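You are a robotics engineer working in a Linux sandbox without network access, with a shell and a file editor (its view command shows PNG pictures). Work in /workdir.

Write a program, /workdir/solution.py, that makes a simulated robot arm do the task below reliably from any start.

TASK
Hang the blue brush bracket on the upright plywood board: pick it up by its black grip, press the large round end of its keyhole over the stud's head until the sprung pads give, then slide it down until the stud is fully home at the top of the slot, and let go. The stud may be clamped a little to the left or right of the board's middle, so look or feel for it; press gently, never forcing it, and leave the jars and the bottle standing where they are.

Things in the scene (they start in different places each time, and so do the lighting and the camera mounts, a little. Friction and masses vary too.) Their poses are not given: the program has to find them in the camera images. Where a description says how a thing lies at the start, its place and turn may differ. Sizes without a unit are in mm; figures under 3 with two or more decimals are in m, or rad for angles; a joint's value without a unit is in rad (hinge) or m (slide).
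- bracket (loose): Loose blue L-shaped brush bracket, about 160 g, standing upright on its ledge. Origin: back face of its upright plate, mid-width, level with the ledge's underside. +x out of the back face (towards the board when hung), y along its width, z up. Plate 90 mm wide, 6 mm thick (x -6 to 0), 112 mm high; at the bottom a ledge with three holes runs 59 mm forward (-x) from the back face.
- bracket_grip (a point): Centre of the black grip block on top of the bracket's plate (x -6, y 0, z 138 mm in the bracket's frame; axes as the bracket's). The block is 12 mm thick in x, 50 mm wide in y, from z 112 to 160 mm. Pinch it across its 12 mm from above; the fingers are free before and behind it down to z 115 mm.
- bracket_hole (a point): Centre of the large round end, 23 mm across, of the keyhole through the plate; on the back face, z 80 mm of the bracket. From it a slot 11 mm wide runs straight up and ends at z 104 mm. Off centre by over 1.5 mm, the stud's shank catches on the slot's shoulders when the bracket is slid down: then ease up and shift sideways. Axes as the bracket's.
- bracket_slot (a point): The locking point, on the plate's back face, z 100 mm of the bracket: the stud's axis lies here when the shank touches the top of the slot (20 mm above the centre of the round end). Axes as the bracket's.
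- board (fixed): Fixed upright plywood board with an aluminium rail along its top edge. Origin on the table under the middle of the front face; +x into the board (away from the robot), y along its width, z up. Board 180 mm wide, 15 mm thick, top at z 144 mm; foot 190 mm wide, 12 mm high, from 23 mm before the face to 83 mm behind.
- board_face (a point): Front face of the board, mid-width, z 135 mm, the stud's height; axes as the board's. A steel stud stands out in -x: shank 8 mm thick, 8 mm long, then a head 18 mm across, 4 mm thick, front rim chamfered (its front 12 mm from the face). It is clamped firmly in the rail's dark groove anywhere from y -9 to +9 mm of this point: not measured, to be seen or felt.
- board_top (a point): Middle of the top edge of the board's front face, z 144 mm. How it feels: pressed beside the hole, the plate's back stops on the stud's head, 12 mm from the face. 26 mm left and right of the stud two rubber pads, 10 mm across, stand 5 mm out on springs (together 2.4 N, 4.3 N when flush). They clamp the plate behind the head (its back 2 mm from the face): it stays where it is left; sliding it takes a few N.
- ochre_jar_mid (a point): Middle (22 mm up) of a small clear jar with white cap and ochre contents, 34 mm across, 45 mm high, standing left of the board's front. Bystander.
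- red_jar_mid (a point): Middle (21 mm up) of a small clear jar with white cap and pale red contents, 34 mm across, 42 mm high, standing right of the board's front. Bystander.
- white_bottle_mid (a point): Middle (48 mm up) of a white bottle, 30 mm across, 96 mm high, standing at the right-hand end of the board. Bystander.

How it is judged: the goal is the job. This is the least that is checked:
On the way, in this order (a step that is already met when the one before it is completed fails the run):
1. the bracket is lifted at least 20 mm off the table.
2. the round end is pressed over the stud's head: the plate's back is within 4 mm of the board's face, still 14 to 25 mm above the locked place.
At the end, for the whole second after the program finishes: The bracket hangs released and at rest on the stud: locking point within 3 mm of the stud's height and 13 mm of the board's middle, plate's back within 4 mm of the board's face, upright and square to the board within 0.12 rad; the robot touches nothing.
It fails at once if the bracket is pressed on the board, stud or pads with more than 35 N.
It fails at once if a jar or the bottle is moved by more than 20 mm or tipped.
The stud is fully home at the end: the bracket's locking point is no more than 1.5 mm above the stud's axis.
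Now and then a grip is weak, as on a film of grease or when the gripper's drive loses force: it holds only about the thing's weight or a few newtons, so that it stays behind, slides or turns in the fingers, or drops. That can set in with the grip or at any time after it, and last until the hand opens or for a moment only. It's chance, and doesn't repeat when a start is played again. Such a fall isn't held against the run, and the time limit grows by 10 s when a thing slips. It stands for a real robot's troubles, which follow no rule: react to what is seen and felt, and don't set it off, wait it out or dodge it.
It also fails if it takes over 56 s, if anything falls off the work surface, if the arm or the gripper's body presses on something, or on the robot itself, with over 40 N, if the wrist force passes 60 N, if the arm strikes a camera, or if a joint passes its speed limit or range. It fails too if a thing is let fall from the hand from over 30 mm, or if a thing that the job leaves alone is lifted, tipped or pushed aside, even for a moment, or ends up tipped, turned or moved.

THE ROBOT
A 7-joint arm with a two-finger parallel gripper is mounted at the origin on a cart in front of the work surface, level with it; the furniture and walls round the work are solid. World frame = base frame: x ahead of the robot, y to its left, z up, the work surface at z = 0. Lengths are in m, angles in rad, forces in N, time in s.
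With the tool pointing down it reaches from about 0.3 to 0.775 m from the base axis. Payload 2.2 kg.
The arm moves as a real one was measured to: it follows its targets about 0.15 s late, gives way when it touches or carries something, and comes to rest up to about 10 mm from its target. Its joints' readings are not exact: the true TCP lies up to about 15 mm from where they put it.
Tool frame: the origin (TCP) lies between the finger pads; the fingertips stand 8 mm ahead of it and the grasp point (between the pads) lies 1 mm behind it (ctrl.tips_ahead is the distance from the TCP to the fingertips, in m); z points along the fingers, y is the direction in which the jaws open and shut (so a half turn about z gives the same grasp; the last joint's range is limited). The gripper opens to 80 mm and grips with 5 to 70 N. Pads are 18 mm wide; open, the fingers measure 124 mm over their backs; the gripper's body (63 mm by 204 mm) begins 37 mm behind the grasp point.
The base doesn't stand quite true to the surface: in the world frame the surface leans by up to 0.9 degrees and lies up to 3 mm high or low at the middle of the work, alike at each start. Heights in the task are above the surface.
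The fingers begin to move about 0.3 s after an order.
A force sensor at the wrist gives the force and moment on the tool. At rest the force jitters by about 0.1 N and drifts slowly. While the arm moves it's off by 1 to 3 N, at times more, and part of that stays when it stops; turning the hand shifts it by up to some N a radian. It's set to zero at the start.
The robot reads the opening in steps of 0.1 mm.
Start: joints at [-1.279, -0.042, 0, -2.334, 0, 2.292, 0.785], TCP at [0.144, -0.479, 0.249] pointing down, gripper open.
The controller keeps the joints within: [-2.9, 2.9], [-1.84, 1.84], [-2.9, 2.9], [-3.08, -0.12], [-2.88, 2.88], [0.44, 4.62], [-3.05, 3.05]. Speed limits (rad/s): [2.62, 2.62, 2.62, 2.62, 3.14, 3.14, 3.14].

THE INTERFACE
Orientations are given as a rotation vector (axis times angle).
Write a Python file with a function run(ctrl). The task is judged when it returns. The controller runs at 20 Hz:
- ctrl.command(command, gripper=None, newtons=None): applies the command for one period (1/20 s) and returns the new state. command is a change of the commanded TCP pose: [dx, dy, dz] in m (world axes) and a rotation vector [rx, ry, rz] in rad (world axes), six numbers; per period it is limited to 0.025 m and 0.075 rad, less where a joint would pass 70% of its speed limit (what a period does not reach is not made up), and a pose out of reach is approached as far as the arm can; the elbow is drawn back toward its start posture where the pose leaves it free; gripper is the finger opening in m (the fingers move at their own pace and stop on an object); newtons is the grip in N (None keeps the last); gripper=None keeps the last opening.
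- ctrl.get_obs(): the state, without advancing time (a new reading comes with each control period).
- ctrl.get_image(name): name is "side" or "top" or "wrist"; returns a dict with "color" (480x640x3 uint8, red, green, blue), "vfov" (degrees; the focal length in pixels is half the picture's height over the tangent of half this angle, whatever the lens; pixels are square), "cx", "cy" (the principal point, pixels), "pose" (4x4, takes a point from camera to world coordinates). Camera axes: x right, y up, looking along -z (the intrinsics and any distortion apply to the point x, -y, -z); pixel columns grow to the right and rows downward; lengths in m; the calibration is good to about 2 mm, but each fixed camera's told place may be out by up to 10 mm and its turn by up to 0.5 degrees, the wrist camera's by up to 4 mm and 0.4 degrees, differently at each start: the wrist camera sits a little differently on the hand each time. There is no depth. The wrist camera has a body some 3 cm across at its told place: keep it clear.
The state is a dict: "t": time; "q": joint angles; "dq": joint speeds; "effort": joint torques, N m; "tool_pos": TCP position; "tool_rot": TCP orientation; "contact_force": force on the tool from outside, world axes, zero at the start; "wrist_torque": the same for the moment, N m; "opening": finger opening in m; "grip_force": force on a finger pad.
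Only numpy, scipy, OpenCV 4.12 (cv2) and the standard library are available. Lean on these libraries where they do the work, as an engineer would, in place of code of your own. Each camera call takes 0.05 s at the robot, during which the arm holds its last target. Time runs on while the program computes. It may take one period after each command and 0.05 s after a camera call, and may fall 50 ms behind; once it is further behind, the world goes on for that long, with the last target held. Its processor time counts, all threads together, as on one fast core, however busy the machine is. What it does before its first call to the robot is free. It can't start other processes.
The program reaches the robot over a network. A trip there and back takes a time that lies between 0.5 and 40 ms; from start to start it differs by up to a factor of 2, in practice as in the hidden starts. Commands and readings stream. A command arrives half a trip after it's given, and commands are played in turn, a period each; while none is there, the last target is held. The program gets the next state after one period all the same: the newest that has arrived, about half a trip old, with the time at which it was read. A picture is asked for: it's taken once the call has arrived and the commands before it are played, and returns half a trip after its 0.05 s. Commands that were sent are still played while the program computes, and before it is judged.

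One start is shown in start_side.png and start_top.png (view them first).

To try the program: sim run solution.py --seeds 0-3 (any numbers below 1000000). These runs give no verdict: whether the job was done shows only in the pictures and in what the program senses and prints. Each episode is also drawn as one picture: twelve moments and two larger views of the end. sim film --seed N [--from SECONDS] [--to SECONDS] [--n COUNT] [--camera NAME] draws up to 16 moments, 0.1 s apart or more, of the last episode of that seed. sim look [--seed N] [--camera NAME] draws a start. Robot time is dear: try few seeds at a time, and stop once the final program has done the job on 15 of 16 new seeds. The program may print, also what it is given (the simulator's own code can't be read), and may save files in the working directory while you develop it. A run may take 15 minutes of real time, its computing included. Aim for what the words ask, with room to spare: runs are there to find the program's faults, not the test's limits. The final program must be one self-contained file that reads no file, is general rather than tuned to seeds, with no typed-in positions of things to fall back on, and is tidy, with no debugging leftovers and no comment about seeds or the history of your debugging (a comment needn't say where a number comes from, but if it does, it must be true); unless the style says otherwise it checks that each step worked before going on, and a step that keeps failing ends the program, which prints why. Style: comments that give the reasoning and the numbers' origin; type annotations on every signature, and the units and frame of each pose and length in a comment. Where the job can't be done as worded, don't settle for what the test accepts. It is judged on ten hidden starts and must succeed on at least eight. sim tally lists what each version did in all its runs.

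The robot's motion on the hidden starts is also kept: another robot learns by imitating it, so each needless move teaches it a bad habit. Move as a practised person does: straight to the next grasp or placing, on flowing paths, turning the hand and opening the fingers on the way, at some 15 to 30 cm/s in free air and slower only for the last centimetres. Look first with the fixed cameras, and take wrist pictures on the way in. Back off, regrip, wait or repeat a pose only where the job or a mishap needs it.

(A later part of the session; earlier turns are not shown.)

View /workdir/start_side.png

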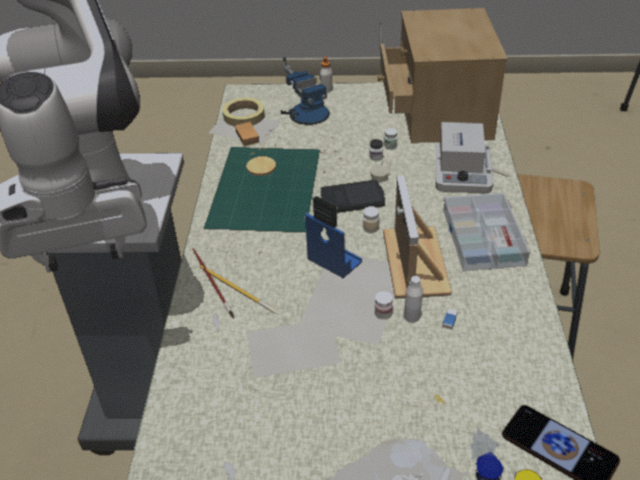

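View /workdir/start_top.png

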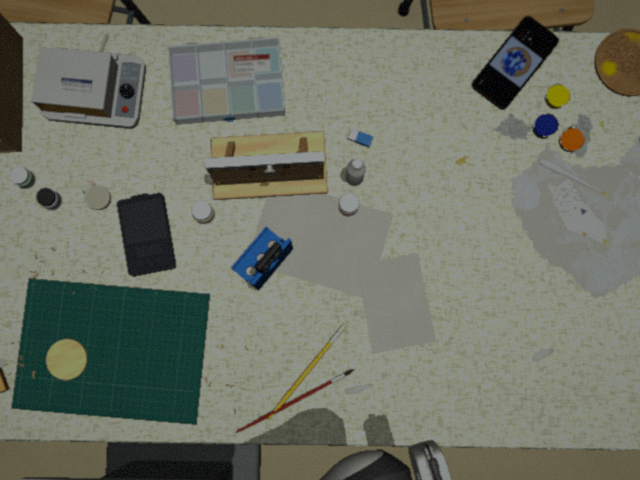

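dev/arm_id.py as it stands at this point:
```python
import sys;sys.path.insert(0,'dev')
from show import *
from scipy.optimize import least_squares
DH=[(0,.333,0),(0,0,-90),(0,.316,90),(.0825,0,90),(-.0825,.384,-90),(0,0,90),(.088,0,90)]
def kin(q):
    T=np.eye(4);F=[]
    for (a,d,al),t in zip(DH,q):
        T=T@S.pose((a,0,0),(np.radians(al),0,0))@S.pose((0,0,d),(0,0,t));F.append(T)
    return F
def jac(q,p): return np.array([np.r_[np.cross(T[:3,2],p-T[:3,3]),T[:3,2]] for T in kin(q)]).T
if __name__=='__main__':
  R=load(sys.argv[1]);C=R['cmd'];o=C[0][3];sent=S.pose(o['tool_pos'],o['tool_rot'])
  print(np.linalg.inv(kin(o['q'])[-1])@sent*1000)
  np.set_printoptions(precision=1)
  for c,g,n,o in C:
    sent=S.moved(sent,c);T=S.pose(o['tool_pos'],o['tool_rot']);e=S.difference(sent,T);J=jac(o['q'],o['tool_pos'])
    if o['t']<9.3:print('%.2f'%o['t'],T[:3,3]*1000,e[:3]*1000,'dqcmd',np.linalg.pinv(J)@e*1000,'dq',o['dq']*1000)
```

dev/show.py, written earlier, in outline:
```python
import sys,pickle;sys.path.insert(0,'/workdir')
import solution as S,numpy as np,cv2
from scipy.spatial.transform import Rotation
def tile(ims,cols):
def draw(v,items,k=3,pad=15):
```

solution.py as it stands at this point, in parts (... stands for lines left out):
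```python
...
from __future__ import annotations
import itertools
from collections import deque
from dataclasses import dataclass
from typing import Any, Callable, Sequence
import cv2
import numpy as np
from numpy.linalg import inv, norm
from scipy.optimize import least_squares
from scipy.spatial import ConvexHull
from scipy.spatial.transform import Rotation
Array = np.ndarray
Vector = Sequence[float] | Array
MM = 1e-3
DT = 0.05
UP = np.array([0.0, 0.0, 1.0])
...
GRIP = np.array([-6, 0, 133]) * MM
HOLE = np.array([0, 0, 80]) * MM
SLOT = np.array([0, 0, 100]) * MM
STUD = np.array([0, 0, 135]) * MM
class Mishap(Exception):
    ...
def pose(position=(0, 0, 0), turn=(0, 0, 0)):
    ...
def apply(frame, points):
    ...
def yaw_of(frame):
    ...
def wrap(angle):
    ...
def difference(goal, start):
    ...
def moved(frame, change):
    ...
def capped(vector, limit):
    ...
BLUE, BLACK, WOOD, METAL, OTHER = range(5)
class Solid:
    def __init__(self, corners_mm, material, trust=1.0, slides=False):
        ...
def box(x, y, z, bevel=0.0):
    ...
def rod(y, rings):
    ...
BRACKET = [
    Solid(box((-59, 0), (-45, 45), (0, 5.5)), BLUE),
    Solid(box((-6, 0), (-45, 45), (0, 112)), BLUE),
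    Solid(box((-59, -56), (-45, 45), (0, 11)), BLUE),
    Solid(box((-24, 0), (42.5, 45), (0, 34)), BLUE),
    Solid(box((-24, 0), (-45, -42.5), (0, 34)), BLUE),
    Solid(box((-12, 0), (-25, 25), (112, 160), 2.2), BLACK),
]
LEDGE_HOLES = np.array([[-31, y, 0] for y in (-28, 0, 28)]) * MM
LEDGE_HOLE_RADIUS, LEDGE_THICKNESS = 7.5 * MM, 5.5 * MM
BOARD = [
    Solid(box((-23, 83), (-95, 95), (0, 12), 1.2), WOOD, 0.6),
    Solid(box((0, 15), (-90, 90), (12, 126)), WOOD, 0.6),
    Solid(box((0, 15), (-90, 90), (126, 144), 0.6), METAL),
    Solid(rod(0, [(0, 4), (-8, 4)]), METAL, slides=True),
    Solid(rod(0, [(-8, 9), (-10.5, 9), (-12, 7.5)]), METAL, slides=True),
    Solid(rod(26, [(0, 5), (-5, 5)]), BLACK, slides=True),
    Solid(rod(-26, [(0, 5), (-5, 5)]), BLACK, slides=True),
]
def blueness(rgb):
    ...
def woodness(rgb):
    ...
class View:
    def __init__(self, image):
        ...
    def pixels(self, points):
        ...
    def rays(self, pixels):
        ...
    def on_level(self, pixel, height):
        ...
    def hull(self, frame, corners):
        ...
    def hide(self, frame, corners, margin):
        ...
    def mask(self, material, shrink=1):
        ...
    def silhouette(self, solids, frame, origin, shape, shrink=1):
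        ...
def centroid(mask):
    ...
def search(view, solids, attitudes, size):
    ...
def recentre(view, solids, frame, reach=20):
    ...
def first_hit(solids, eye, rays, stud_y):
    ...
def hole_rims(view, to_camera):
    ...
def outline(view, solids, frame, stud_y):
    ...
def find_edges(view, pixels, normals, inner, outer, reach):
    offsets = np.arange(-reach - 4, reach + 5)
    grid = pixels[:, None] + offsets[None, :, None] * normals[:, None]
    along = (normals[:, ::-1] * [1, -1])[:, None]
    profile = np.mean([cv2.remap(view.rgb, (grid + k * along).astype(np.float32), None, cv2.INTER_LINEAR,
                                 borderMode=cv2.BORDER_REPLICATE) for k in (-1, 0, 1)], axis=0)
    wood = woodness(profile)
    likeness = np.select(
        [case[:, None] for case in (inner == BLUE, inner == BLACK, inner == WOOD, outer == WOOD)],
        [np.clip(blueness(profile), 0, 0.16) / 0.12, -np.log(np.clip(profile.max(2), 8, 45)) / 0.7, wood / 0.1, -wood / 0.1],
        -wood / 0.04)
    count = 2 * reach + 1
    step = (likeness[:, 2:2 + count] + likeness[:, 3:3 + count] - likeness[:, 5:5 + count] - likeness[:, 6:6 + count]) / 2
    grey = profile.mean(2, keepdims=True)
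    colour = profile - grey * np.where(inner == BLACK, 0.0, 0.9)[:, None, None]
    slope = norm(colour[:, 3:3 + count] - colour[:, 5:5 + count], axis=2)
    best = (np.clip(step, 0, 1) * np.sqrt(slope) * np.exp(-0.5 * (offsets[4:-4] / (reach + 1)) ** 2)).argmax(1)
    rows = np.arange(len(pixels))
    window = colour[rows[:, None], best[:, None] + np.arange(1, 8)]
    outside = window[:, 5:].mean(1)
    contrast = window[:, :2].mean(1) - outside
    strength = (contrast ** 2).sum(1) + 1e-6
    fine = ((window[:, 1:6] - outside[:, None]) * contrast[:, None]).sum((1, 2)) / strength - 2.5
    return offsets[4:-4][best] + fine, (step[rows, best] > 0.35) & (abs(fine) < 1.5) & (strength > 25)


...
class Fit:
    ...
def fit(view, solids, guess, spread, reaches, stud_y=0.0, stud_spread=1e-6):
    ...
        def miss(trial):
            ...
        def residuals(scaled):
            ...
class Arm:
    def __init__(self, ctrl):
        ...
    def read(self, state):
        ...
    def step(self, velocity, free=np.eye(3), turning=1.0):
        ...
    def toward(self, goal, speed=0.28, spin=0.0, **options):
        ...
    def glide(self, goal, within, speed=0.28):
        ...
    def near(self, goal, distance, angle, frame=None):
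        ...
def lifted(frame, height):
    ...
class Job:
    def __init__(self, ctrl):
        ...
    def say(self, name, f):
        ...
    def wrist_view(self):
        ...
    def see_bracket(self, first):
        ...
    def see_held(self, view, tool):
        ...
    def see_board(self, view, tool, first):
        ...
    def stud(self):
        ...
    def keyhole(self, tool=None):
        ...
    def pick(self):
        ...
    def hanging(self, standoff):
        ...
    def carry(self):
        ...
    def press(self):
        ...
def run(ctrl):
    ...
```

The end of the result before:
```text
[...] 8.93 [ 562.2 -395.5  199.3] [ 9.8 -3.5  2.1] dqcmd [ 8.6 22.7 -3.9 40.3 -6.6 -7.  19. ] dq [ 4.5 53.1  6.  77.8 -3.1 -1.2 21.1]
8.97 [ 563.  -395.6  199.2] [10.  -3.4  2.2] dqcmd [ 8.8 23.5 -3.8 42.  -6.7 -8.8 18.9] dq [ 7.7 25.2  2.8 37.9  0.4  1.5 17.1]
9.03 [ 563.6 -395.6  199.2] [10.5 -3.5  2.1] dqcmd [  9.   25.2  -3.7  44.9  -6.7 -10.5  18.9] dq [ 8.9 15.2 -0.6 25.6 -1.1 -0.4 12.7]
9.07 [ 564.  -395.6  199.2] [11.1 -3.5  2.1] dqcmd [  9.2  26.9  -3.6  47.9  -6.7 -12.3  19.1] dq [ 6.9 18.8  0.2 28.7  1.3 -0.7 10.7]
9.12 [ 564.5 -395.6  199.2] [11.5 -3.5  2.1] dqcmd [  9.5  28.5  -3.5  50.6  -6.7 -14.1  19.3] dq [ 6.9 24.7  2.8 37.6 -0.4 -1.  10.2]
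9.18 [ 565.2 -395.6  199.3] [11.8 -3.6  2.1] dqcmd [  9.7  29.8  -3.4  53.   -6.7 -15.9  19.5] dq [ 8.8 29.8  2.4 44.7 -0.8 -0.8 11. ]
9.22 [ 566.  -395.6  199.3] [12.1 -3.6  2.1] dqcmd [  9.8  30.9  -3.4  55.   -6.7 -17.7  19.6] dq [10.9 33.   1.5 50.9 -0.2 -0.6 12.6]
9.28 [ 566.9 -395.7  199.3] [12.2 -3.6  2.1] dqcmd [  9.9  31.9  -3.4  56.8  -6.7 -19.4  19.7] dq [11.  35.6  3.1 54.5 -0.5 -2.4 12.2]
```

```bash
cd /workdir; cat > dev/arm_id2.py <<'E'
import sys;sys.path.insert(0,'dev')
from arm_id import *
log,ims,B,W=pickle.load(open('data/ex1.pkl','rb'))
np.set_printoptions(precision=1)
for k,(p,y,o) in enumerate(log):
    sent=S.pose(p,(0,0,y))@S.pose(turn=(np.pi,0,0));T=S.pose(o['tool_pos'],o['tool_rot']);e=S.difference(sent,T);J=jac(o['q'],o['tool_pos'])
    if o['t']>6.5 and k%3==0:print('%.2f'%o['t'],e[:3]*1000,'dqcmd',np.linalg.pinv(J)@e*1000,'dq',o['dq']*1000,'eff',np.round(o['effort']*10))
R=load('r22678042')
for c,g,n,o in R['cmd'][::2]:
    if 5.9<o['t']<9:print('%.2f'%o['t'],'dq',o['dq']*1000,'eff',np.round(o['effort']*10))
E
python3 dev/arm_id2.py
```

```text
6.58 [2.2 0.1 0.5] dqcmd [ 10.5  11.6 -11.2  24.   16.6 -29.6  89.3] dq [ 0.3  0.1 -0.2 -0.1 -1.2  0.7  2.4] eff [   2. -409.   -3.  226.   12.   17.    4.]
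6.79 [ 6.8  0.1 -0.3] dqcmd [ 13.3  23.2  -9.8  40.   16.4 -34.1  93.2] dq [ 0.9 -0.9 -1.   4.9 -0.3 -0.3  3.6] eff [   4. -408.    1.  228.   11.   17.    4.]
6.94 [15.1 -0.  -2.7] dqcmd [ 18.7  45.8  -7.7  69.3  15.3 -42.5 100.9] dq [  5.2  58.7  32.1 102.3  -0.5 -23.8  37.5] eff [  17. -398.   13.  229.   11.   17.    4.]
7.09 [16.6 -1.4 -4. ] dqcmd [ 19.6  55.2  -9.   81.5  13.4 -47.6 102.3] dq [ 36.4 160.5  43.2 222.5   0.7 -49.   75.9] eff [  10. -403.    7.  227.   10.   17.    4.]
7.24 [10.2 -2.4 -2.3] dqcmd [ 15.5  40.6 -12.1  64.1  12.8 -45.2  95.8] dq [ 33.6 182.9  24.4 236.7   0.1 -59.8  58.9] eff [   1. -421.    1.  227.    9.   17.    4.]
7.39 [ 3.6 -1.3  0.3] dqcmd [ 12.5  19.5 -13.7  37.2  13.1 -37.5  90.2] dq [ -0.8  90.8   2.6 118.3  -0.2 -44.6  12.4] eff [  -0. -435.    1.  228.    8.   17.    4.]
7.54 [ 2.3 -0.5  0.7] dqcmd [ 12.3  13.5 -13.6  28.2  13.2 -32.5  89.3] dq [  1.5   2.7   0.9  20.3  -0.1 -24.4   2.4] eff [  -0. -432.    3.  229.    8.   17.    4.]
7.69 [ 2.1 -0.4  0.2] dqcmd [ 12.3  13.5 -13.5  26.5  13.2 -30.   89. ] dq [-1.7 -1.3 -2.5  4.5  0.7 -6.6  1.8] eff [  -1. -429.    3.  228.    7.   17.    4.]
7.84 [ 2.2 -0.4  0.2] dqcmd [ 12.2  13.5 -13.5  26.4  13.2 -29.5  88.7] dq [ 1.6 -0.5  0.2 -0.8 -0.3 -0.9  2.2] eff [  -2. -430.    4.  228.    7.   17.    4.]
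8.06 [ 3.3 -0.4  0.2] dqcmd [ 12.9  16.3 -13.2  30.9  13.1 -31.2  89.6] dq [ 0.  -0.1  0.4  2.3  0.9  0.3  3. ] eff [  -0. -429.    7.  229.    7.   17.    4.]
8.21 [ 4.1 -0.6 -0.3] dqcmd [ 13.3  19.1 -13.1  34.2  12.7 -32.3  90. ] dq [ 1.4  3.6  9.  13.3 -0.2 -8.4  9.4] eff [  -0. -426.    7.  229.    6.   17.    4.]
8.36 [ 4.1 -0.9 -0.6] dqcmd [ 13.4  20.5 -13.5  35.7  12.1 -32.6  90.1] dq [-0.2 15.   9.2 26.1  1.9 -9.9  8.3] eff [  -2. -426.    6.  229.    6.   17.    4.]
8.51 [ 4.1 -1.1 -0.4] dqcmd [ 13.5  20.5 -13.8  36.1  11.6 -32.9  90.1] dq [ 0.4 19.6  6.3 30.5 -0.2 -7.9  8. ] eff [  -1. -428.    7.  229.    5.   17.    4.]
8.66 [ 4.  -1.1 -0.3] dqcmd [ 13.7  20.2 -14.   36.1  11.2 -33.1  90.2] dq [ -0.7  19.    7.8  30.9  -0.1 -11.1   8.8] eff [  -2. -430.    7.  229.    5.   17.    4.]
8.81 [ 4.  -1.1 -0.4] dqcmd [ 13.9  20.2 -14.2  36.1  10.7 -33.1  90.4] dq [  0.6  18.8   8.6  32.9   0.1 -12.    7.6] eff [  -2. -430.    7.  229.    5.   17.    4.]
8.96 [ 3.5 -1.2 -0.4] dqcmd [ 13.8  19.4 -14.5  34.6  10.3 -32.4  90.1] dq [ -0.2  19.7   7.8  29.1  -1.5 -11.    7.9] eff [  -2. -431.    7.  229.    4.   17.    4.]
9.11 [ 2.6 -1.2 -0.3] dqcmd [ 13.4  16.9 -14.9  30.7  10.  -30.8  89.3] dq [ 0.1 11.3  3.1 17.9  1.2 -6.9  4.2] eff [  -3. -432.    7.  229.    4.   17.    4.]
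9.26 [ 1.9 -1.1 -0.2] dqcmd [ 13.   15.  -15.   27.9  10.  -29.6  88.6] dq [-0.6  2.1  0.1  3.8 -0.4 -3.5  0.1] eff [  -3. -433.    7.  230.    4.   17.    4.]
9.41 [ 0.8 -1.2 -0.2] dqcmd [ 12.2  12.1 -15.2  23.1  10.2 -27.5  87.5] dq [-0.6 -0.  -0.9 -0.2  0.6 -3.  -0.2] eff [  -7. -433.    5.  227.    4.   17.    4.]
9.56 [-0.3 -1.2 -0.1] dqcmd [ 11.4   9.2 -15.5  18.4  10.3 -25.1  86.3] dq [ 0.3  1.   0.9  0.2 -0.4 -4.1 -0.7] eff [ -11. -434.    2.  225.    3.   17.    4.]
9.71 [-1.4 -1.2 -0.1] dqcmd [ 10.7   6.3 -15.7  13.7  10.4 -22.7  85.2] dq [-1.9 -0.4 -0.2  0.7 -0.8 -4.2  0.9] eff [ -14. -435.    0.  222.    3.   17.    3.]
9.86 [-2.1 -0.8  0. ] dqcmd [ 10.6   3.5 -15.5   9.1  10.3 -20.3  84.3] dq [-9.9  0.2 -0.4  1.  -0.4 -3.8 -0.3] eff [ -13. -436.    1.  219.    3.   17.    3.]
10.01 [-2.7 -0.1  0.1] dqcmd [ 10.7   0.6 -15.2   4.4  10.1 -17.9  83.3] dq [-7.7  0.2  0.6 -1.8 -0.3 -3.3 -0.6] eff [ -12. -437.    2.  216.    2.   17.    3.]
10.16 [-3.3  0.3  0.2] dqcmd [ 10.5  -2.3 -15.1   0.1  10.  -15.8  82.3] dq [-6.3  0.   0.2 -6.9  0.  -0.4  0.6] eff [ -12. -439.    2.  215.    2.   17.    3.]
10.31 [-3.   0.6  0.8] dqcmd [ 10.9  -3.2 -14.8  -0.1   9.9 -15.2  82. ] dq [ -6.    0.7  -1.2 -10.    0.8   1.3  -0.5] eff [ -12. -443.    3.  216.    2.   18.    2.]
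10.46 [-2.5  0.8  1.1] dqcmd [ 11.3  -3.2 -14.5   0.6   9.7 -15.2  82.1] dq [-0.6  0.6  0.8 -0.9 -1.9  0.2  0.5] eff [ -11. -444.    4.  216.    2.   17.    3.]
10.61 [-2.5  1.6  1.1] dqcmd [ 12.1  -4.5 -14.3  -1.6   9.6 -14.3  83.1] dq [ 0.8 -0.7 -0.4 -0.7 -1.1 -0.8 -0.2] eff [ -11. -444.    5.  215.    2.   18.    2.]
10.76 [-2.4  2.7  1.3] dqcmd [ 13.3  -6.6 -14.1  -4.6   9.3 -13.1  84.8] dq [ 0.5  0.3  3.5 -5.8 -1.1 -0.1 -0.3] eff [  -6. -446.    9.  215.    2.   18.    3.]
10.91 [-2.6  3.   1.7] dqcmd [ 14.   -8.6 -14.4  -6.9   8.8 -11.8  86.5] dq [-0.3 -0.  12.4 -7.   0.3 -0.6 -1.8] eff [  -6. -449.    8.  215.    2.   18.    3.]
11.06 [-2.9  3.1  2.1] dqcmd [ 14.6 -10.7 -15.   -9.3   8.2 -10.4  88.4] dq [ 0.5  1.2  9.8 -6.3 -0.8  0.5 -0.5] eff [  -6. -451.    8.  215.    2.   19.    4.]
11.21 [-3.2  3.4  2.5] dqcmd [ 15.2 -12.7 -15.4 -11.7   7.7  -9.1  89.9] dq [ 0.2 -1.1  8.8 -5.9 -0.7 -0.1  4.5] eff [  -5. -454.    8.  215.    2.   19.    4.]
11.36 [-3.4  3.7  2.9] dqcmd [ 15.7 -14.7 -15.7 -14.1   7.   -7.8  90.7] dq [ 0.8 -0.2 10.2 -6.  -0.6  0.2  9. ] eff [  -4. -456.    9.  215.    2.   19.    4.]
11.51 [-3.7  3.9  3.4] dqcmd [ 16.2 -16.7 -15.9 -16.5   6.3  -6.5  91.2] dq [-1.   0.5  9.4 -6.2  1.2 -0.4  9.9] eff [  -3. -459.    9.  215.    2.   19.    4.]
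11.66 [-3.9  2.9  3.7] dqcmd [ 15.4 -16.8 -16.4 -15.7   5.9  -6.4  90.2] dq [-0.6 -0.6  7.1 -4.8  0.1 -0.2  7.1] eff [  -4. -461.    8.  215.    1.   20.    4.]
11.81 [-4.   2.7  3.8] dqcmd [ 15.2 -16.8 -16.5 -15.4   5.8  -6.4  89.8] dq [ 0.3 -1.   0.3 -0.8  0.9  0.1  0.6] eff [  -4. -461.    8.  215.    1.   20.    4.]
11.96 [-4.   1.5  3.8] dqcmd [ 14.  -14.8 -16.9 -12.2   6.   -7.7  88.2] dq [-0.6  0.6  0.3  1.3 -0.7  1.  -0.4] eff [  -6. -460.    6.  216.    1.   20.    4.]
12.11 [-4.   0.3  3.8] dqcmd [ 12.8 -12.8 -17.2  -9.    6.2  -8.9  86.6] dq [ 0.1 -0.1 -0.9 -1.  -0.6  0.3  0.1] eff [ -11. -460.    2.  218.    1.   20.    3.]
12.26 [-3.8 -0.6  3.8] dqcmd [ 11.8 -10.8 -17.3  -5.7   6.4 -10.2  85. ] dq [-8.1 -0.2 -1.  -0.1 -0.4 -0.2  1.6] eff [ -14. -460.   -0.  220.    1.   20.    3.]
12.41 [-3.2 -1.   3.8] dqcmd [ 11.6  -8.8 -17.   -2.4   6.2 -11.5  83.6] dq [-11.9   0.3   0.5  -1.6   0.4  -0.7   0.4] eff [ -12. -459.    1.  222.    1.   21.    3.]
12.56 [-2.6 -1.3  3.8] dqcmd [ 11.5  -6.8 -16.7   0.8   6.1 -12.7  82.3] dq [-10.2  -0.3  -0.8  -0.9   0.7  -1.6  -1.4] eff [ -12. -459.    1.  225.    0.   21.    2.]
12.71 [-2.1 -1.8  3.8] dqcmd [ 11.1  -4.8 -16.5   4.1   6.  -14.   80.9] dq [-8.8 -0.6 -0.4 -1.8  1.6  0.2 -0.1] eff [ -12. -459.    1.  227.    0.   21.    2.]
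12.86 [-1.6 -1.8  3.8] dqcmd [ 11.2  -3.4 -16.2   6.3   5.8 -14.8  80. ] dq [-9.1  0.9 -0.6  0.3 -0.5 -0.3  0.3] eff [ -12. -458.    1.  229.    0.   21.    2.]
13.01 [-1.3 -1.1  3.6] dqcmd [ 12.   -3.4 -15.8   5.9   5.5 -14.9  80.2] dq [-3.4  1.4 -1.5  2.9  0.4 -0.6 -0.6] eff [ -10. -457.    2.  228.    0.   21.    1.]
13.16 [-1.3 -1.   4. ] dqcmd [ 12.1  -4.  -15.8   6.    5.4 -15.6  80.2] dq [-0.2 -0.3 -0.8 -0.8  0.4 -0.5  0.6] eff [ -11. -457.    2.  228.    0.   21.    1.]
13.31 [-1.4 -1.   5. ] dqcmd [ 12.1  -5.6 -15.8   6.4   5.4 -18.   80.2] dq [ 0.4 -0.4  0.9  7.6  0.3  0.5  1.8] eff [ -11. -460.    2.  230.    0.   21.    2.]
13.46 [-1.9 -0.6  5.5] dqcmd [ 12.1  -7.3 -15.8   5.4   5.3 -20.3  80.3] dq [ 0.7 -0.4  0.1 13.5 -0.2  0.3 -1.1] eff [ -11. -462.    3.  229.    0.   20.    2.]
13.61 [-2.5 -0.2  5.9] dqcmd [ 12.2  -8.9 -15.9   4.2   5.2 -22.7  80.4] dq [-1.2  0.4 -0.4 10.6  0.7  0.5 -0.8] eff [ -11. -464.    3.  229.    0.   19.    2.]
13.76 [-3.   0.2  6.3] dqcmd [ 12.2 -10.5 -15.9   3.2   5.1 -25.   80.5] dq [-0.3  0.2  0.2 11.4  0.8 -0.2  1.6] eff [ -11. -467.    3.  229.    0.   18.    2.]
13.91 [-3.5  0.5  6.7] dqcmd [ 12.3 -11.8 -16.    2.6   5.  -27.4  80.6] dq [ 0.  -5.4 -0.1  6.5  1.2  1.4 -0.8] eff [ -11. -468.    3.  230.    0.   17.    2.]
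14.06 [-3.7  0.6  6.7] dqcmd [ 12.3 -12.  -16.    2.8   4.8 -29.1  80.7] dq [ -0.6 -11.6   0.3   2.2  -0.5 -10.9  -0.1] eff [ -11. -467.    3.  230.    0.   17.    2.]
14.21 [-3.7  0.6  5.8] dqcmd [ 12.3 -10.6 -16.    2.5   4.7 -27.7  80.8] dq [  0.2 -12.6  -1.6   3.2   0.6 -14.2  -0.3] eff [ -11. -466.    3.  230.   -0.   17.    2.]
14.36 [-3.6  0.6  5.1] dqcmd [ 12.2  -9.4 -15.9   2.4   4.7 -26.2  80.8] dq [-0.7 -2.4 -0.5  0.4  0.5 -3.8 -0.2] eff [ -11. -464.    3.  229.   -0.   17.    2.]
14.51 [-3.6  0.5  4.3] dqcmd [ 12.2  -8.3 -15.9   2.    4.7 -24.4  80.8] dq [ 0.9  0.3 -0.7  0.1  0.2 -1.6 -0.4] eff [ -11. -464.    3.  228.   -0.   17.    1.]
14.66 [-3.5  0.5  3.1] dqcmd [ 12.2  -6.7 -15.9   1.2   4.8 -21.8  80.7] dq [ 0.1 -0.5  1.1  0.4 -1.  -2.1 -0.1] eff [ -11. -457.    3.  224.    0.   17.    2.]
14.81 [-3.5  0.5  1.9] dqcmd [ 12.2  -5.  -15.9   0.5   4.8 -19.1  80.7] dq [ 1.3  0.3 -0.2  1.5 -0.4 -2.8  0.3] eff [ -12. -451.    3.  220.   -0.   17.    2.]
14.96 [-3.4  0.4  0.8] dqcmd [ 12.1  -3.4 -15.8  -0.3   4.9 -16.3  80.6] dq [-1.1  0.2  0.7  0.3  0.3 -2.1  0. ] eff [ -12. -445.    3.  216.   -0.   17.    2.]
15.11 [-3.2  0.3 -0.2] dqcmd [ 12.1  -1.8 -15.8  -0.4   4.9 -13.8  80.6] dq [-0.3  0.5  1.  -8.4 -1.  -0.4 -0.5] eff [ -12. -440.    3.  215.   -0.   17.    2.]
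15.26 [-2.7 -0.1 -0.6] dqcmd [ 12.1  -0.2 -15.8   0.6   5.  -11.5  80.5] dq [ -0.8   0.5   0.2 -11.3  -1.    1.2   0.4] eff [ -12. -439.    3.  216.   -0.   18.    2.]
15.41 [-2.1 -0.5 -1. ] dqcmd [ 12.    1.4 -15.7   1.7   5.1  -9.1  80.4] dq [ -0.3  -0.7   1.1 -11.4   0.2  -1.3  -0.4] eff [ -12. -436.    3.  215.   -0.   19.    2.]
15.56 [-1.6 -0.8 -0.3] dqcmd [ 12.    1.5 -15.7   3.3   5.2  -9.1  80.3] dq [ 0.5 -0.7  0.3 -7.3  0.3  0.9  0. ] eff [ -12. -436.    3.  216.   -0.   20.    2.]
15.71 [-1.5 -0.9 -0.1] dqcmd [ 12.    1.5 -15.7   3.6   5.3  -9.1  80.3] dq [-0.4  0.8 -0.3  0.5  0.9  0.2 -0.5] eff [ -12. -436.    3.  216.   -0.   20.    2.]
6.03 dq [  0.    1.5  -0.3  -1.   -0.4 -12.8 -26.2] eff [  -5. -450.   -9.  241.   -3.   18.   -4.]
6.12 dq [ -0.9   2.8   0.1  42.3 -27.9 -49.  -51.9] eff [   4. -449.   -1.  244.   -4.   19.   -4.]
6.22 dq [  9.2  26.8   0.1  98.4 -46.5 -67.4 -44.6] eff [  14. -442.    8.  241.   -4.   18.   -4.]
6.33 dq [ 32.9  71.5   5.7 144.8 -42.1 -73.2 -13.2] eff [  16. -438.   11.  238.   -4.   18.   -4.]
6.42 dq [ 44.5 113.8  12.4 168.3 -27.2 -62.5  -1.5] eff [   8. -442.    5.  237.   -4.   18.   -3.]
6.53 dq [ 32.5 119.2   1.6 139.  -12.2 -39.5  -0.5] eff [  -2. -452.   -2.  237.   -4.   18.   -3.]
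6.62 dq [ -1.9  79.4  -3.7  77.9  -5.  -17.6   0.1] eff [  -5. -465.   -6.  241.   -4.   18.   -2.]
6.72 dq [-0.2  7.5 -0.  10.8 -0.  -9.1 -0.4] eff [ -14. -471.  -14.  244.   -4.   18.   -2.]
6.83 dq [-7.5  1.5 -7.1 15.8 -0.4 -6.5 -0.8] eff [ -16. -477.  -14.  240.   -3.   18.   -2.]
6.92 dq [-17.7   0.3  -2.7   2.5  -1.1   0.2  -1.5] eff [ -12. -485.  -12.  239.   -3.   18.   -2.]
7.03 dq [-13.   -0.6  -1.5   0.5   0.9   1.2  -0.5] eff [  -9. -491.   -8.  237.   -2.   18.   -1.]
7.12 dq [ 0.4 -3.6  1.6  0.8 -0.6 -0.3 -0.5] eff [  -7. -496.   -6.  235.   -2.   18.   -1.]
7.22 dq [  1.4 -17.8   1.5   0.3   0.1 -15.8  -0.3] eff [  -4. -496.   -3.  229.   -1.   18.   -1.]
7.33 dq [ -0.2 -32.8   0.5 -22.6  -0.2  -8.9   0.2] eff [  -2. -492.   -1.  225.   -1.   18.   -1.]
7.42 dq [  0.3 -43.7   0.7 -57.5   1.3  -0.1  -0.6] eff [  -0. -488.    2.  224.   -0.   19.   -1.]
7.53 dq [ -0.6 -37.5   1.7 -64.3  -1.2  -0.1  -0.4] eff [   2. -487.    4.  226.   -0.   21.   -1.]
7.62 dq [ -0.  -21.2   4.5 -43.1   0.2  -1.8   0.8] eff [   3. -488.    6.  228.    0.   23.   -0.]
7.72 dq [-0.7 -2.4  6.8 -5.8  0.9  1.5 -0.6] eff [   3. -488.    6.  228.    1.   25.   -0.]
7.83 dq [-0.1 -1.9 11.2  1.  -1.  -1.5  0.6] eff [   3. -488.    5.  232.    1.   27.    0.]
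7.92 dq [-0.8 -1.8  8.7  0.4  0.4  0.2 -0.7] eff [   2. -488.    5.  237.    1.   29.    1.]
8.03 dq [-1.3  1.5  4.7  4.6  0.4  0.6 -0.4] eff [   2. -488.    5.  242.    1.   31.    1.]
8.12 dq [-0.2 -0.3  2.5 18.5 -0.2  0.3  0.2] eff [   2. -483.    5.  242.    1.   32.    2.]
8.22 dq [ 0.4 -0.   1.1 24.4  0.1  0.4  0.3] eff [   3. -475.    5.  241.    1.   32.    2.]
8.32 dq [ 1.8  1.   3.1 19.6 -0.2 -0.5 -0.5] eff [   4. -465.    6.  240.    1.   32.    3.]
8.43 dq [ 0.2 -0.6  6.7  9.2  0.4  0.1 -0.1] eff [   5. -455.    6.  240.    2.   32.    3.]
8.53 dq [-0.8 15.3 10.9 19.6 -1.1  0.5 15.2] eff [   5. -447.    6.  240.    1.   32.    4.]
8.62 dq [ 0.7 54.2  6.8 53.5  1.5 -0.1 24.2] eff [   5. -448.    5.  240.    1.   33.    4.]
8.72 dq [ 0.3 83.4  4.5 85.9  0.1  0.4 24.8] eff [   7. -455.    6.  242.    1.   33.    4.]
8.82 dq [  0.5  85.3   9.2 100.5  -0.7   0.5  19.7] eff [   8. -462.    7.  244.    1.   31.    4.]
8.93 dq [ 4.5 53.1  6.  77.8 -3.1 -1.2 21.1] eff [  11. -466.    9.  244.    1.   30.    3.]
```

```bash
cd /workdir; python3 - <<'E'
s=open('solution.py').read()
s=s.replace("""    grey = profile.mean(2, keepdims=True)
    colour = profile - grey * np.where(inner == BLACK, 0.0, 0.9)[:, None, None]
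    slope = norm(colour[:, 3:3 + count] - colour[:, 5:5 + count], axis=2)
""","""    light = (profile / 255) ** GAMMA
    colour = light - light.mean(2, keepdims=True) * np.where(inner == BLACK, 0.0, np.where(inner == BLUE, KB, KW))[:, None, None]
    slope = norm(colour[:, 3:3 + count] - colour[:, 5:5 + count], axis=2) ** (1 / GAMMA)
""").replace("& (strength > 25)","").replace("strength = (contrast ** 2).sum(1) + 1e-6","strength = (contrast ** 2).sum(1) + 1e-12").replace("DT = 0.05\n","DT = 0.05\nGAMMA, KB, KW = 2.2, 0.9, 0.9\n")
open('solution.py','w').write(s)
E
cat > dev/t4.py <<'E'
import sys;sys.path.insert(0,'dev')
from show import *
R=load('r22678042')
for g,kb,kw in ((1,.9,.9),(1,0,.9),(1.6,0,.9),(2.2,0,.9),(2.2,.9,.9),(2.2,0,0)):
  S.GAMMA,S.KB,S.KW=g,kb,kw;print(g,kb,kw)
  for j,vp,hid,kind,a,k,r in R['fit']:
    if j<2 or j>7: continue
    v=S.View(R['img'][j][1]);v.hidden=hid;sol=S.BRACKET if kind=='bracket' else S.BOARD
    f=S.fit(v,sol,r['pose'],a[1],(3,2,2),r['stud_y'],*a[4:])
    P,uv,N,own,bey=S.outline(v,sol,f.pose,f.stud_y);off,ok=S.find_edges(v,uv,N,np.array([s.material for s in sol])[own],bey,2)
    p=S.apply(v.from_world@f.pose,S.HOLE) if kind=='bracket' else S.apply(f.pose,S.STUD+[0,f.stud_y,0])
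    print('  ',j,kind,p*1000,'sup %.2f'%f.support,'mad %.2f'%np.median(abs(off[ok])),np.array([np.median(off[ok&(own==i)]) if (ok&(own==i)).any() else np.nan for i in range(len(sol))]))
E
python3 dev/t4.py
```

```text
1 0.9 0.9
   2 bracket [-77.37 -73.19 211.01] sup 0.93 mad 0.23 [-0.1   0.09 -0.23  0.06 -0.02 -0.28]
   3 bracket [ -5.83 -19.47 226.09] sup 0.99 mad 0.16 [-0.08 -0.03 -0.03 -0.24   nan -0.18]
   4 bracket [  0.45  29.35 160.24] sup 0.99 mad 0.18 [-0.04 -0.18 -0.12   nan   nan -0.05]
   5 board [ 571.86 -389.86  144.53] sup 0.88 mad 0.23 [-0.12  0.18 -0.04  0.07 -0.06 -0.58 -0.23]
   6 bracket [  0.68  29.45 161.08] sup 0.94 mad 0.18 [-0.31 -0.11 -0.09   nan   nan -0.02]
   6 board [ 572.08 -389.74  143.56] sup 0.78 mad 0.26 [-0.66   nan  0.01  0.11  0.19 -0.29 -0.52]
   7 bracket [  0.72  29.45 161.86] sup 0.92 mad 0.30 [-0.33 -0.16 -0.23   nan   nan -0.05]
   7 board [ 571.69 -390.11  143.89] sup 0.93 mad 0.15 [-0.09   nan -0.06  0.05 -0.18   nan -0.2 ]
1 0 0.9
   2 bracket [-77.08 -73.23 211.  ] sup 0.91 mad 0.24 [ 0.21  0.11 -0.15  0.23  0.17 -0.31]
   3 bracket [ -5.82 -19.49 225.91] sup 0.99 mad 0.14 [ 0.03 -0.03  0.04 -0.12   nan -0.18]
   4 bracket [  0.5   29.38 160.05] sup 0.98 mad 0.13 [-0.01 -0.12 -0.08   nan   nan -0.06]
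   5 board [ 571.86 -389.86  144.53] sup 0.88 mad 0.23 [-0.12  0.18 -0.04  0.07 -0.06 -0.58 -0.23]
   6 bracket [  0.54  29.32 159.98] sup 0.98 mad 0.16 [-0.13 -0.03 -0.08   nan   nan -0.04]
   6 board [ 572.08 -389.74  143.56] sup 0.78 mad 0.26 [-0.66   nan  0.01  0.11  0.19 -0.29 -0.52]
   7 bracket [  0.67  29.37 160.75] sup 0.91 mad 0.36 [-0.13 -0.26 -0.33   nan   nan -0.04]
   7 board [ 571.69 -390.11  143.89] sup 0.93 mad 0.15 [-0.09   nan -0.06  0.05 -0.18   nan -0.2 ]
1.6 0 0.9
   2 bracket [-76.91 -73.01 210.42] sup 0.96 mad 0.28 [ 0.3   0.16 -0.13  0.25  0.26 -0.25]
   3 bracket [ -5.83 -19.43 224.92] sup 0.99 mad 0.14 [ 0.18  0.01  0.12  0.04   nan -0.08]
   4 bracket [  0.45  29.27 159.42] sup 0.98 mad 0.13 [ 0.09 -0.04 -0.01   nan   nan -0.03]
   5 board [ 571.93 -389.83  144.45] sup 0.87 mad 0.26 [-0.15  0.4  -0.05  0.   -0.08 -0.47 -0.15]
   6 bracket [  0.48  29.18 159.27] sup 0.98 mad 0.14 [-0.01 -0.05 -0.01   nan   nan -0.06]
   6 board [ 572.15 -389.71  143.45] sup 0.84 mad 0.29 [-0.34   nan -0.04  0.07  0.19 -0.17 -0.28]
   7 bracket [  0.6   29.23 159.92] sup 0.90 mad 0.22 [ 0.06 -0.34 -0.22   nan   nan -0.07]
   7 board [ 571.67 -390.2   144.03] sup 0.92 mad 0.17 [-0.13   nan -0.06  0.02 -0.04   nan  0.06]
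2.2 0 0.9
   2 bracket [-76.79 -72.86 210.02] sup 0.94 mad 0.31 [ 0.39  0.22 -0.48  0.3   0.15 -0.25]
   3 bracket [ -5.83 -19.39 224.12] sup 0.98 mad 0.18 [0.27 0.08 0.11 0.08  nan 0.01]
   4 bracket [  0.41  29.17 158.84] sup 0.98 mad 0.16 [0.19 0.   0.05  nan  nan 0.01]
   5 board [ 571.97 -389.83  144.41] sup 0.81 mad 0.29 [-0.32  0.33 -0.07 -0.08 -0.04 -0.31 -0.14]
   6 bracket [  0.46  29.1  158.81] sup 0.97 mad 0.14 [ 0.08  0.03  0.06   nan   nan -0.  ]
   6 board [ 572.1  -389.81  143.6 ] sup 0.84 mad 0.29 [-0.34   nan -0.07  0.04  0.12 -0.11 -0.09]
   7 bracket [  0.57  29.13 159.41] sup 0.88 mad 0.19 [ 0.17 -0.13 -0.1    nan   nan -0.02]
   7 board [ 571.63 -390.32  144.24] sup 0.91 mad 0.21 [-0.17   nan -0.09 -0.04 -0.03   nan  0.22]
2.2 0.9 0.9
   2 bracket [-77.05 -72.78 209.85] sup 0.94 mad 0.28 [-0.2   0.32 -0.21  0.15 -0.1  -0.15]
   3 bracket [ -5.87 -19.38 224.19] sup 0.98 mad 0.14 [ 0.18  0.08  0.04 -0.01   nan  0.02]
   4 bracket [  0.35  29.13 158.72] sup 0.98 mad 0.12 [ 0.11 -0.04 -0.03   nan   nan -0.03]
   5 board [ 571.97 -389.83  144.41] sup 0.81 mad 0.29 [-0.32  0.33 -0.07 -0.08 -0.04 -0.31 -0.14]
   6 bracket [  0.45  29.1  158.87] sup 0.98 mad 0.15 [ 0.1   0.04  0.03   nan   nan -0.  ]
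   6 board [ 572.1  -389.81  143.6 ] sup 0.84 mad 0.29 [-0.34   nan -0.07  0.04  0.12 -0.11 -0.09]
   7 bracket [  0.6   29.19 159.76] sup 0.98 mad 0.25 [ 0.07 -0.11 -0.03   nan   nan -0.01]
   7 board [ 571.63 -390.32  144.24] sup 0.91 mad 0.21 [-0.17   nan -0.09 -0.04 -0.03   nan  0.22]
2.2 0 0
   2 bracket [-76.79 -72.86 210.02] sup 0.94 mad 0.31 [ 0.39  0.22 -0.48  0.3   0.15 -0.25]
   3 bracket [ -5.83 -19.39 224.12] sup 0.98 mad 0.18 [0.27 0.08 0.11 0.08  nan 0.01]
   4 bracket [  0.41  29.17 158.84] sup 0.98 mad 0.16 [0.19 0.   0.05  nan  nan 0.01]
   5 board [ 571.92 -389.84  144.34] sup 0.68 mad 0.37 [ 0.32 -0.12 -0.14 -0.17 -0.27 -0.4  -0.07]
   6 bracket [  0.46  29.1  158.81] sup 0.97 mad 0.14 [ 0.08  0.03  0.06   nan   nan -0.  ]
   6 board [ 572.09 -389.68  143.39] sup 0.80 mad 0.39 [-0.21   nan -0.31 -0.24  0.11  0.02 -0.2 ]
   7 bracket [  0.57  29.13 159.41] sup 0.88 mad 0.19 [ 0.17 -0.13 -0.1    nan   nan -0.02]
   7 board [ 571.66 -390.35  144.15] sup 0.81 mad 0.43 [-0.07   nan -0.35 -0.23  0.11   nan  0.26]
```

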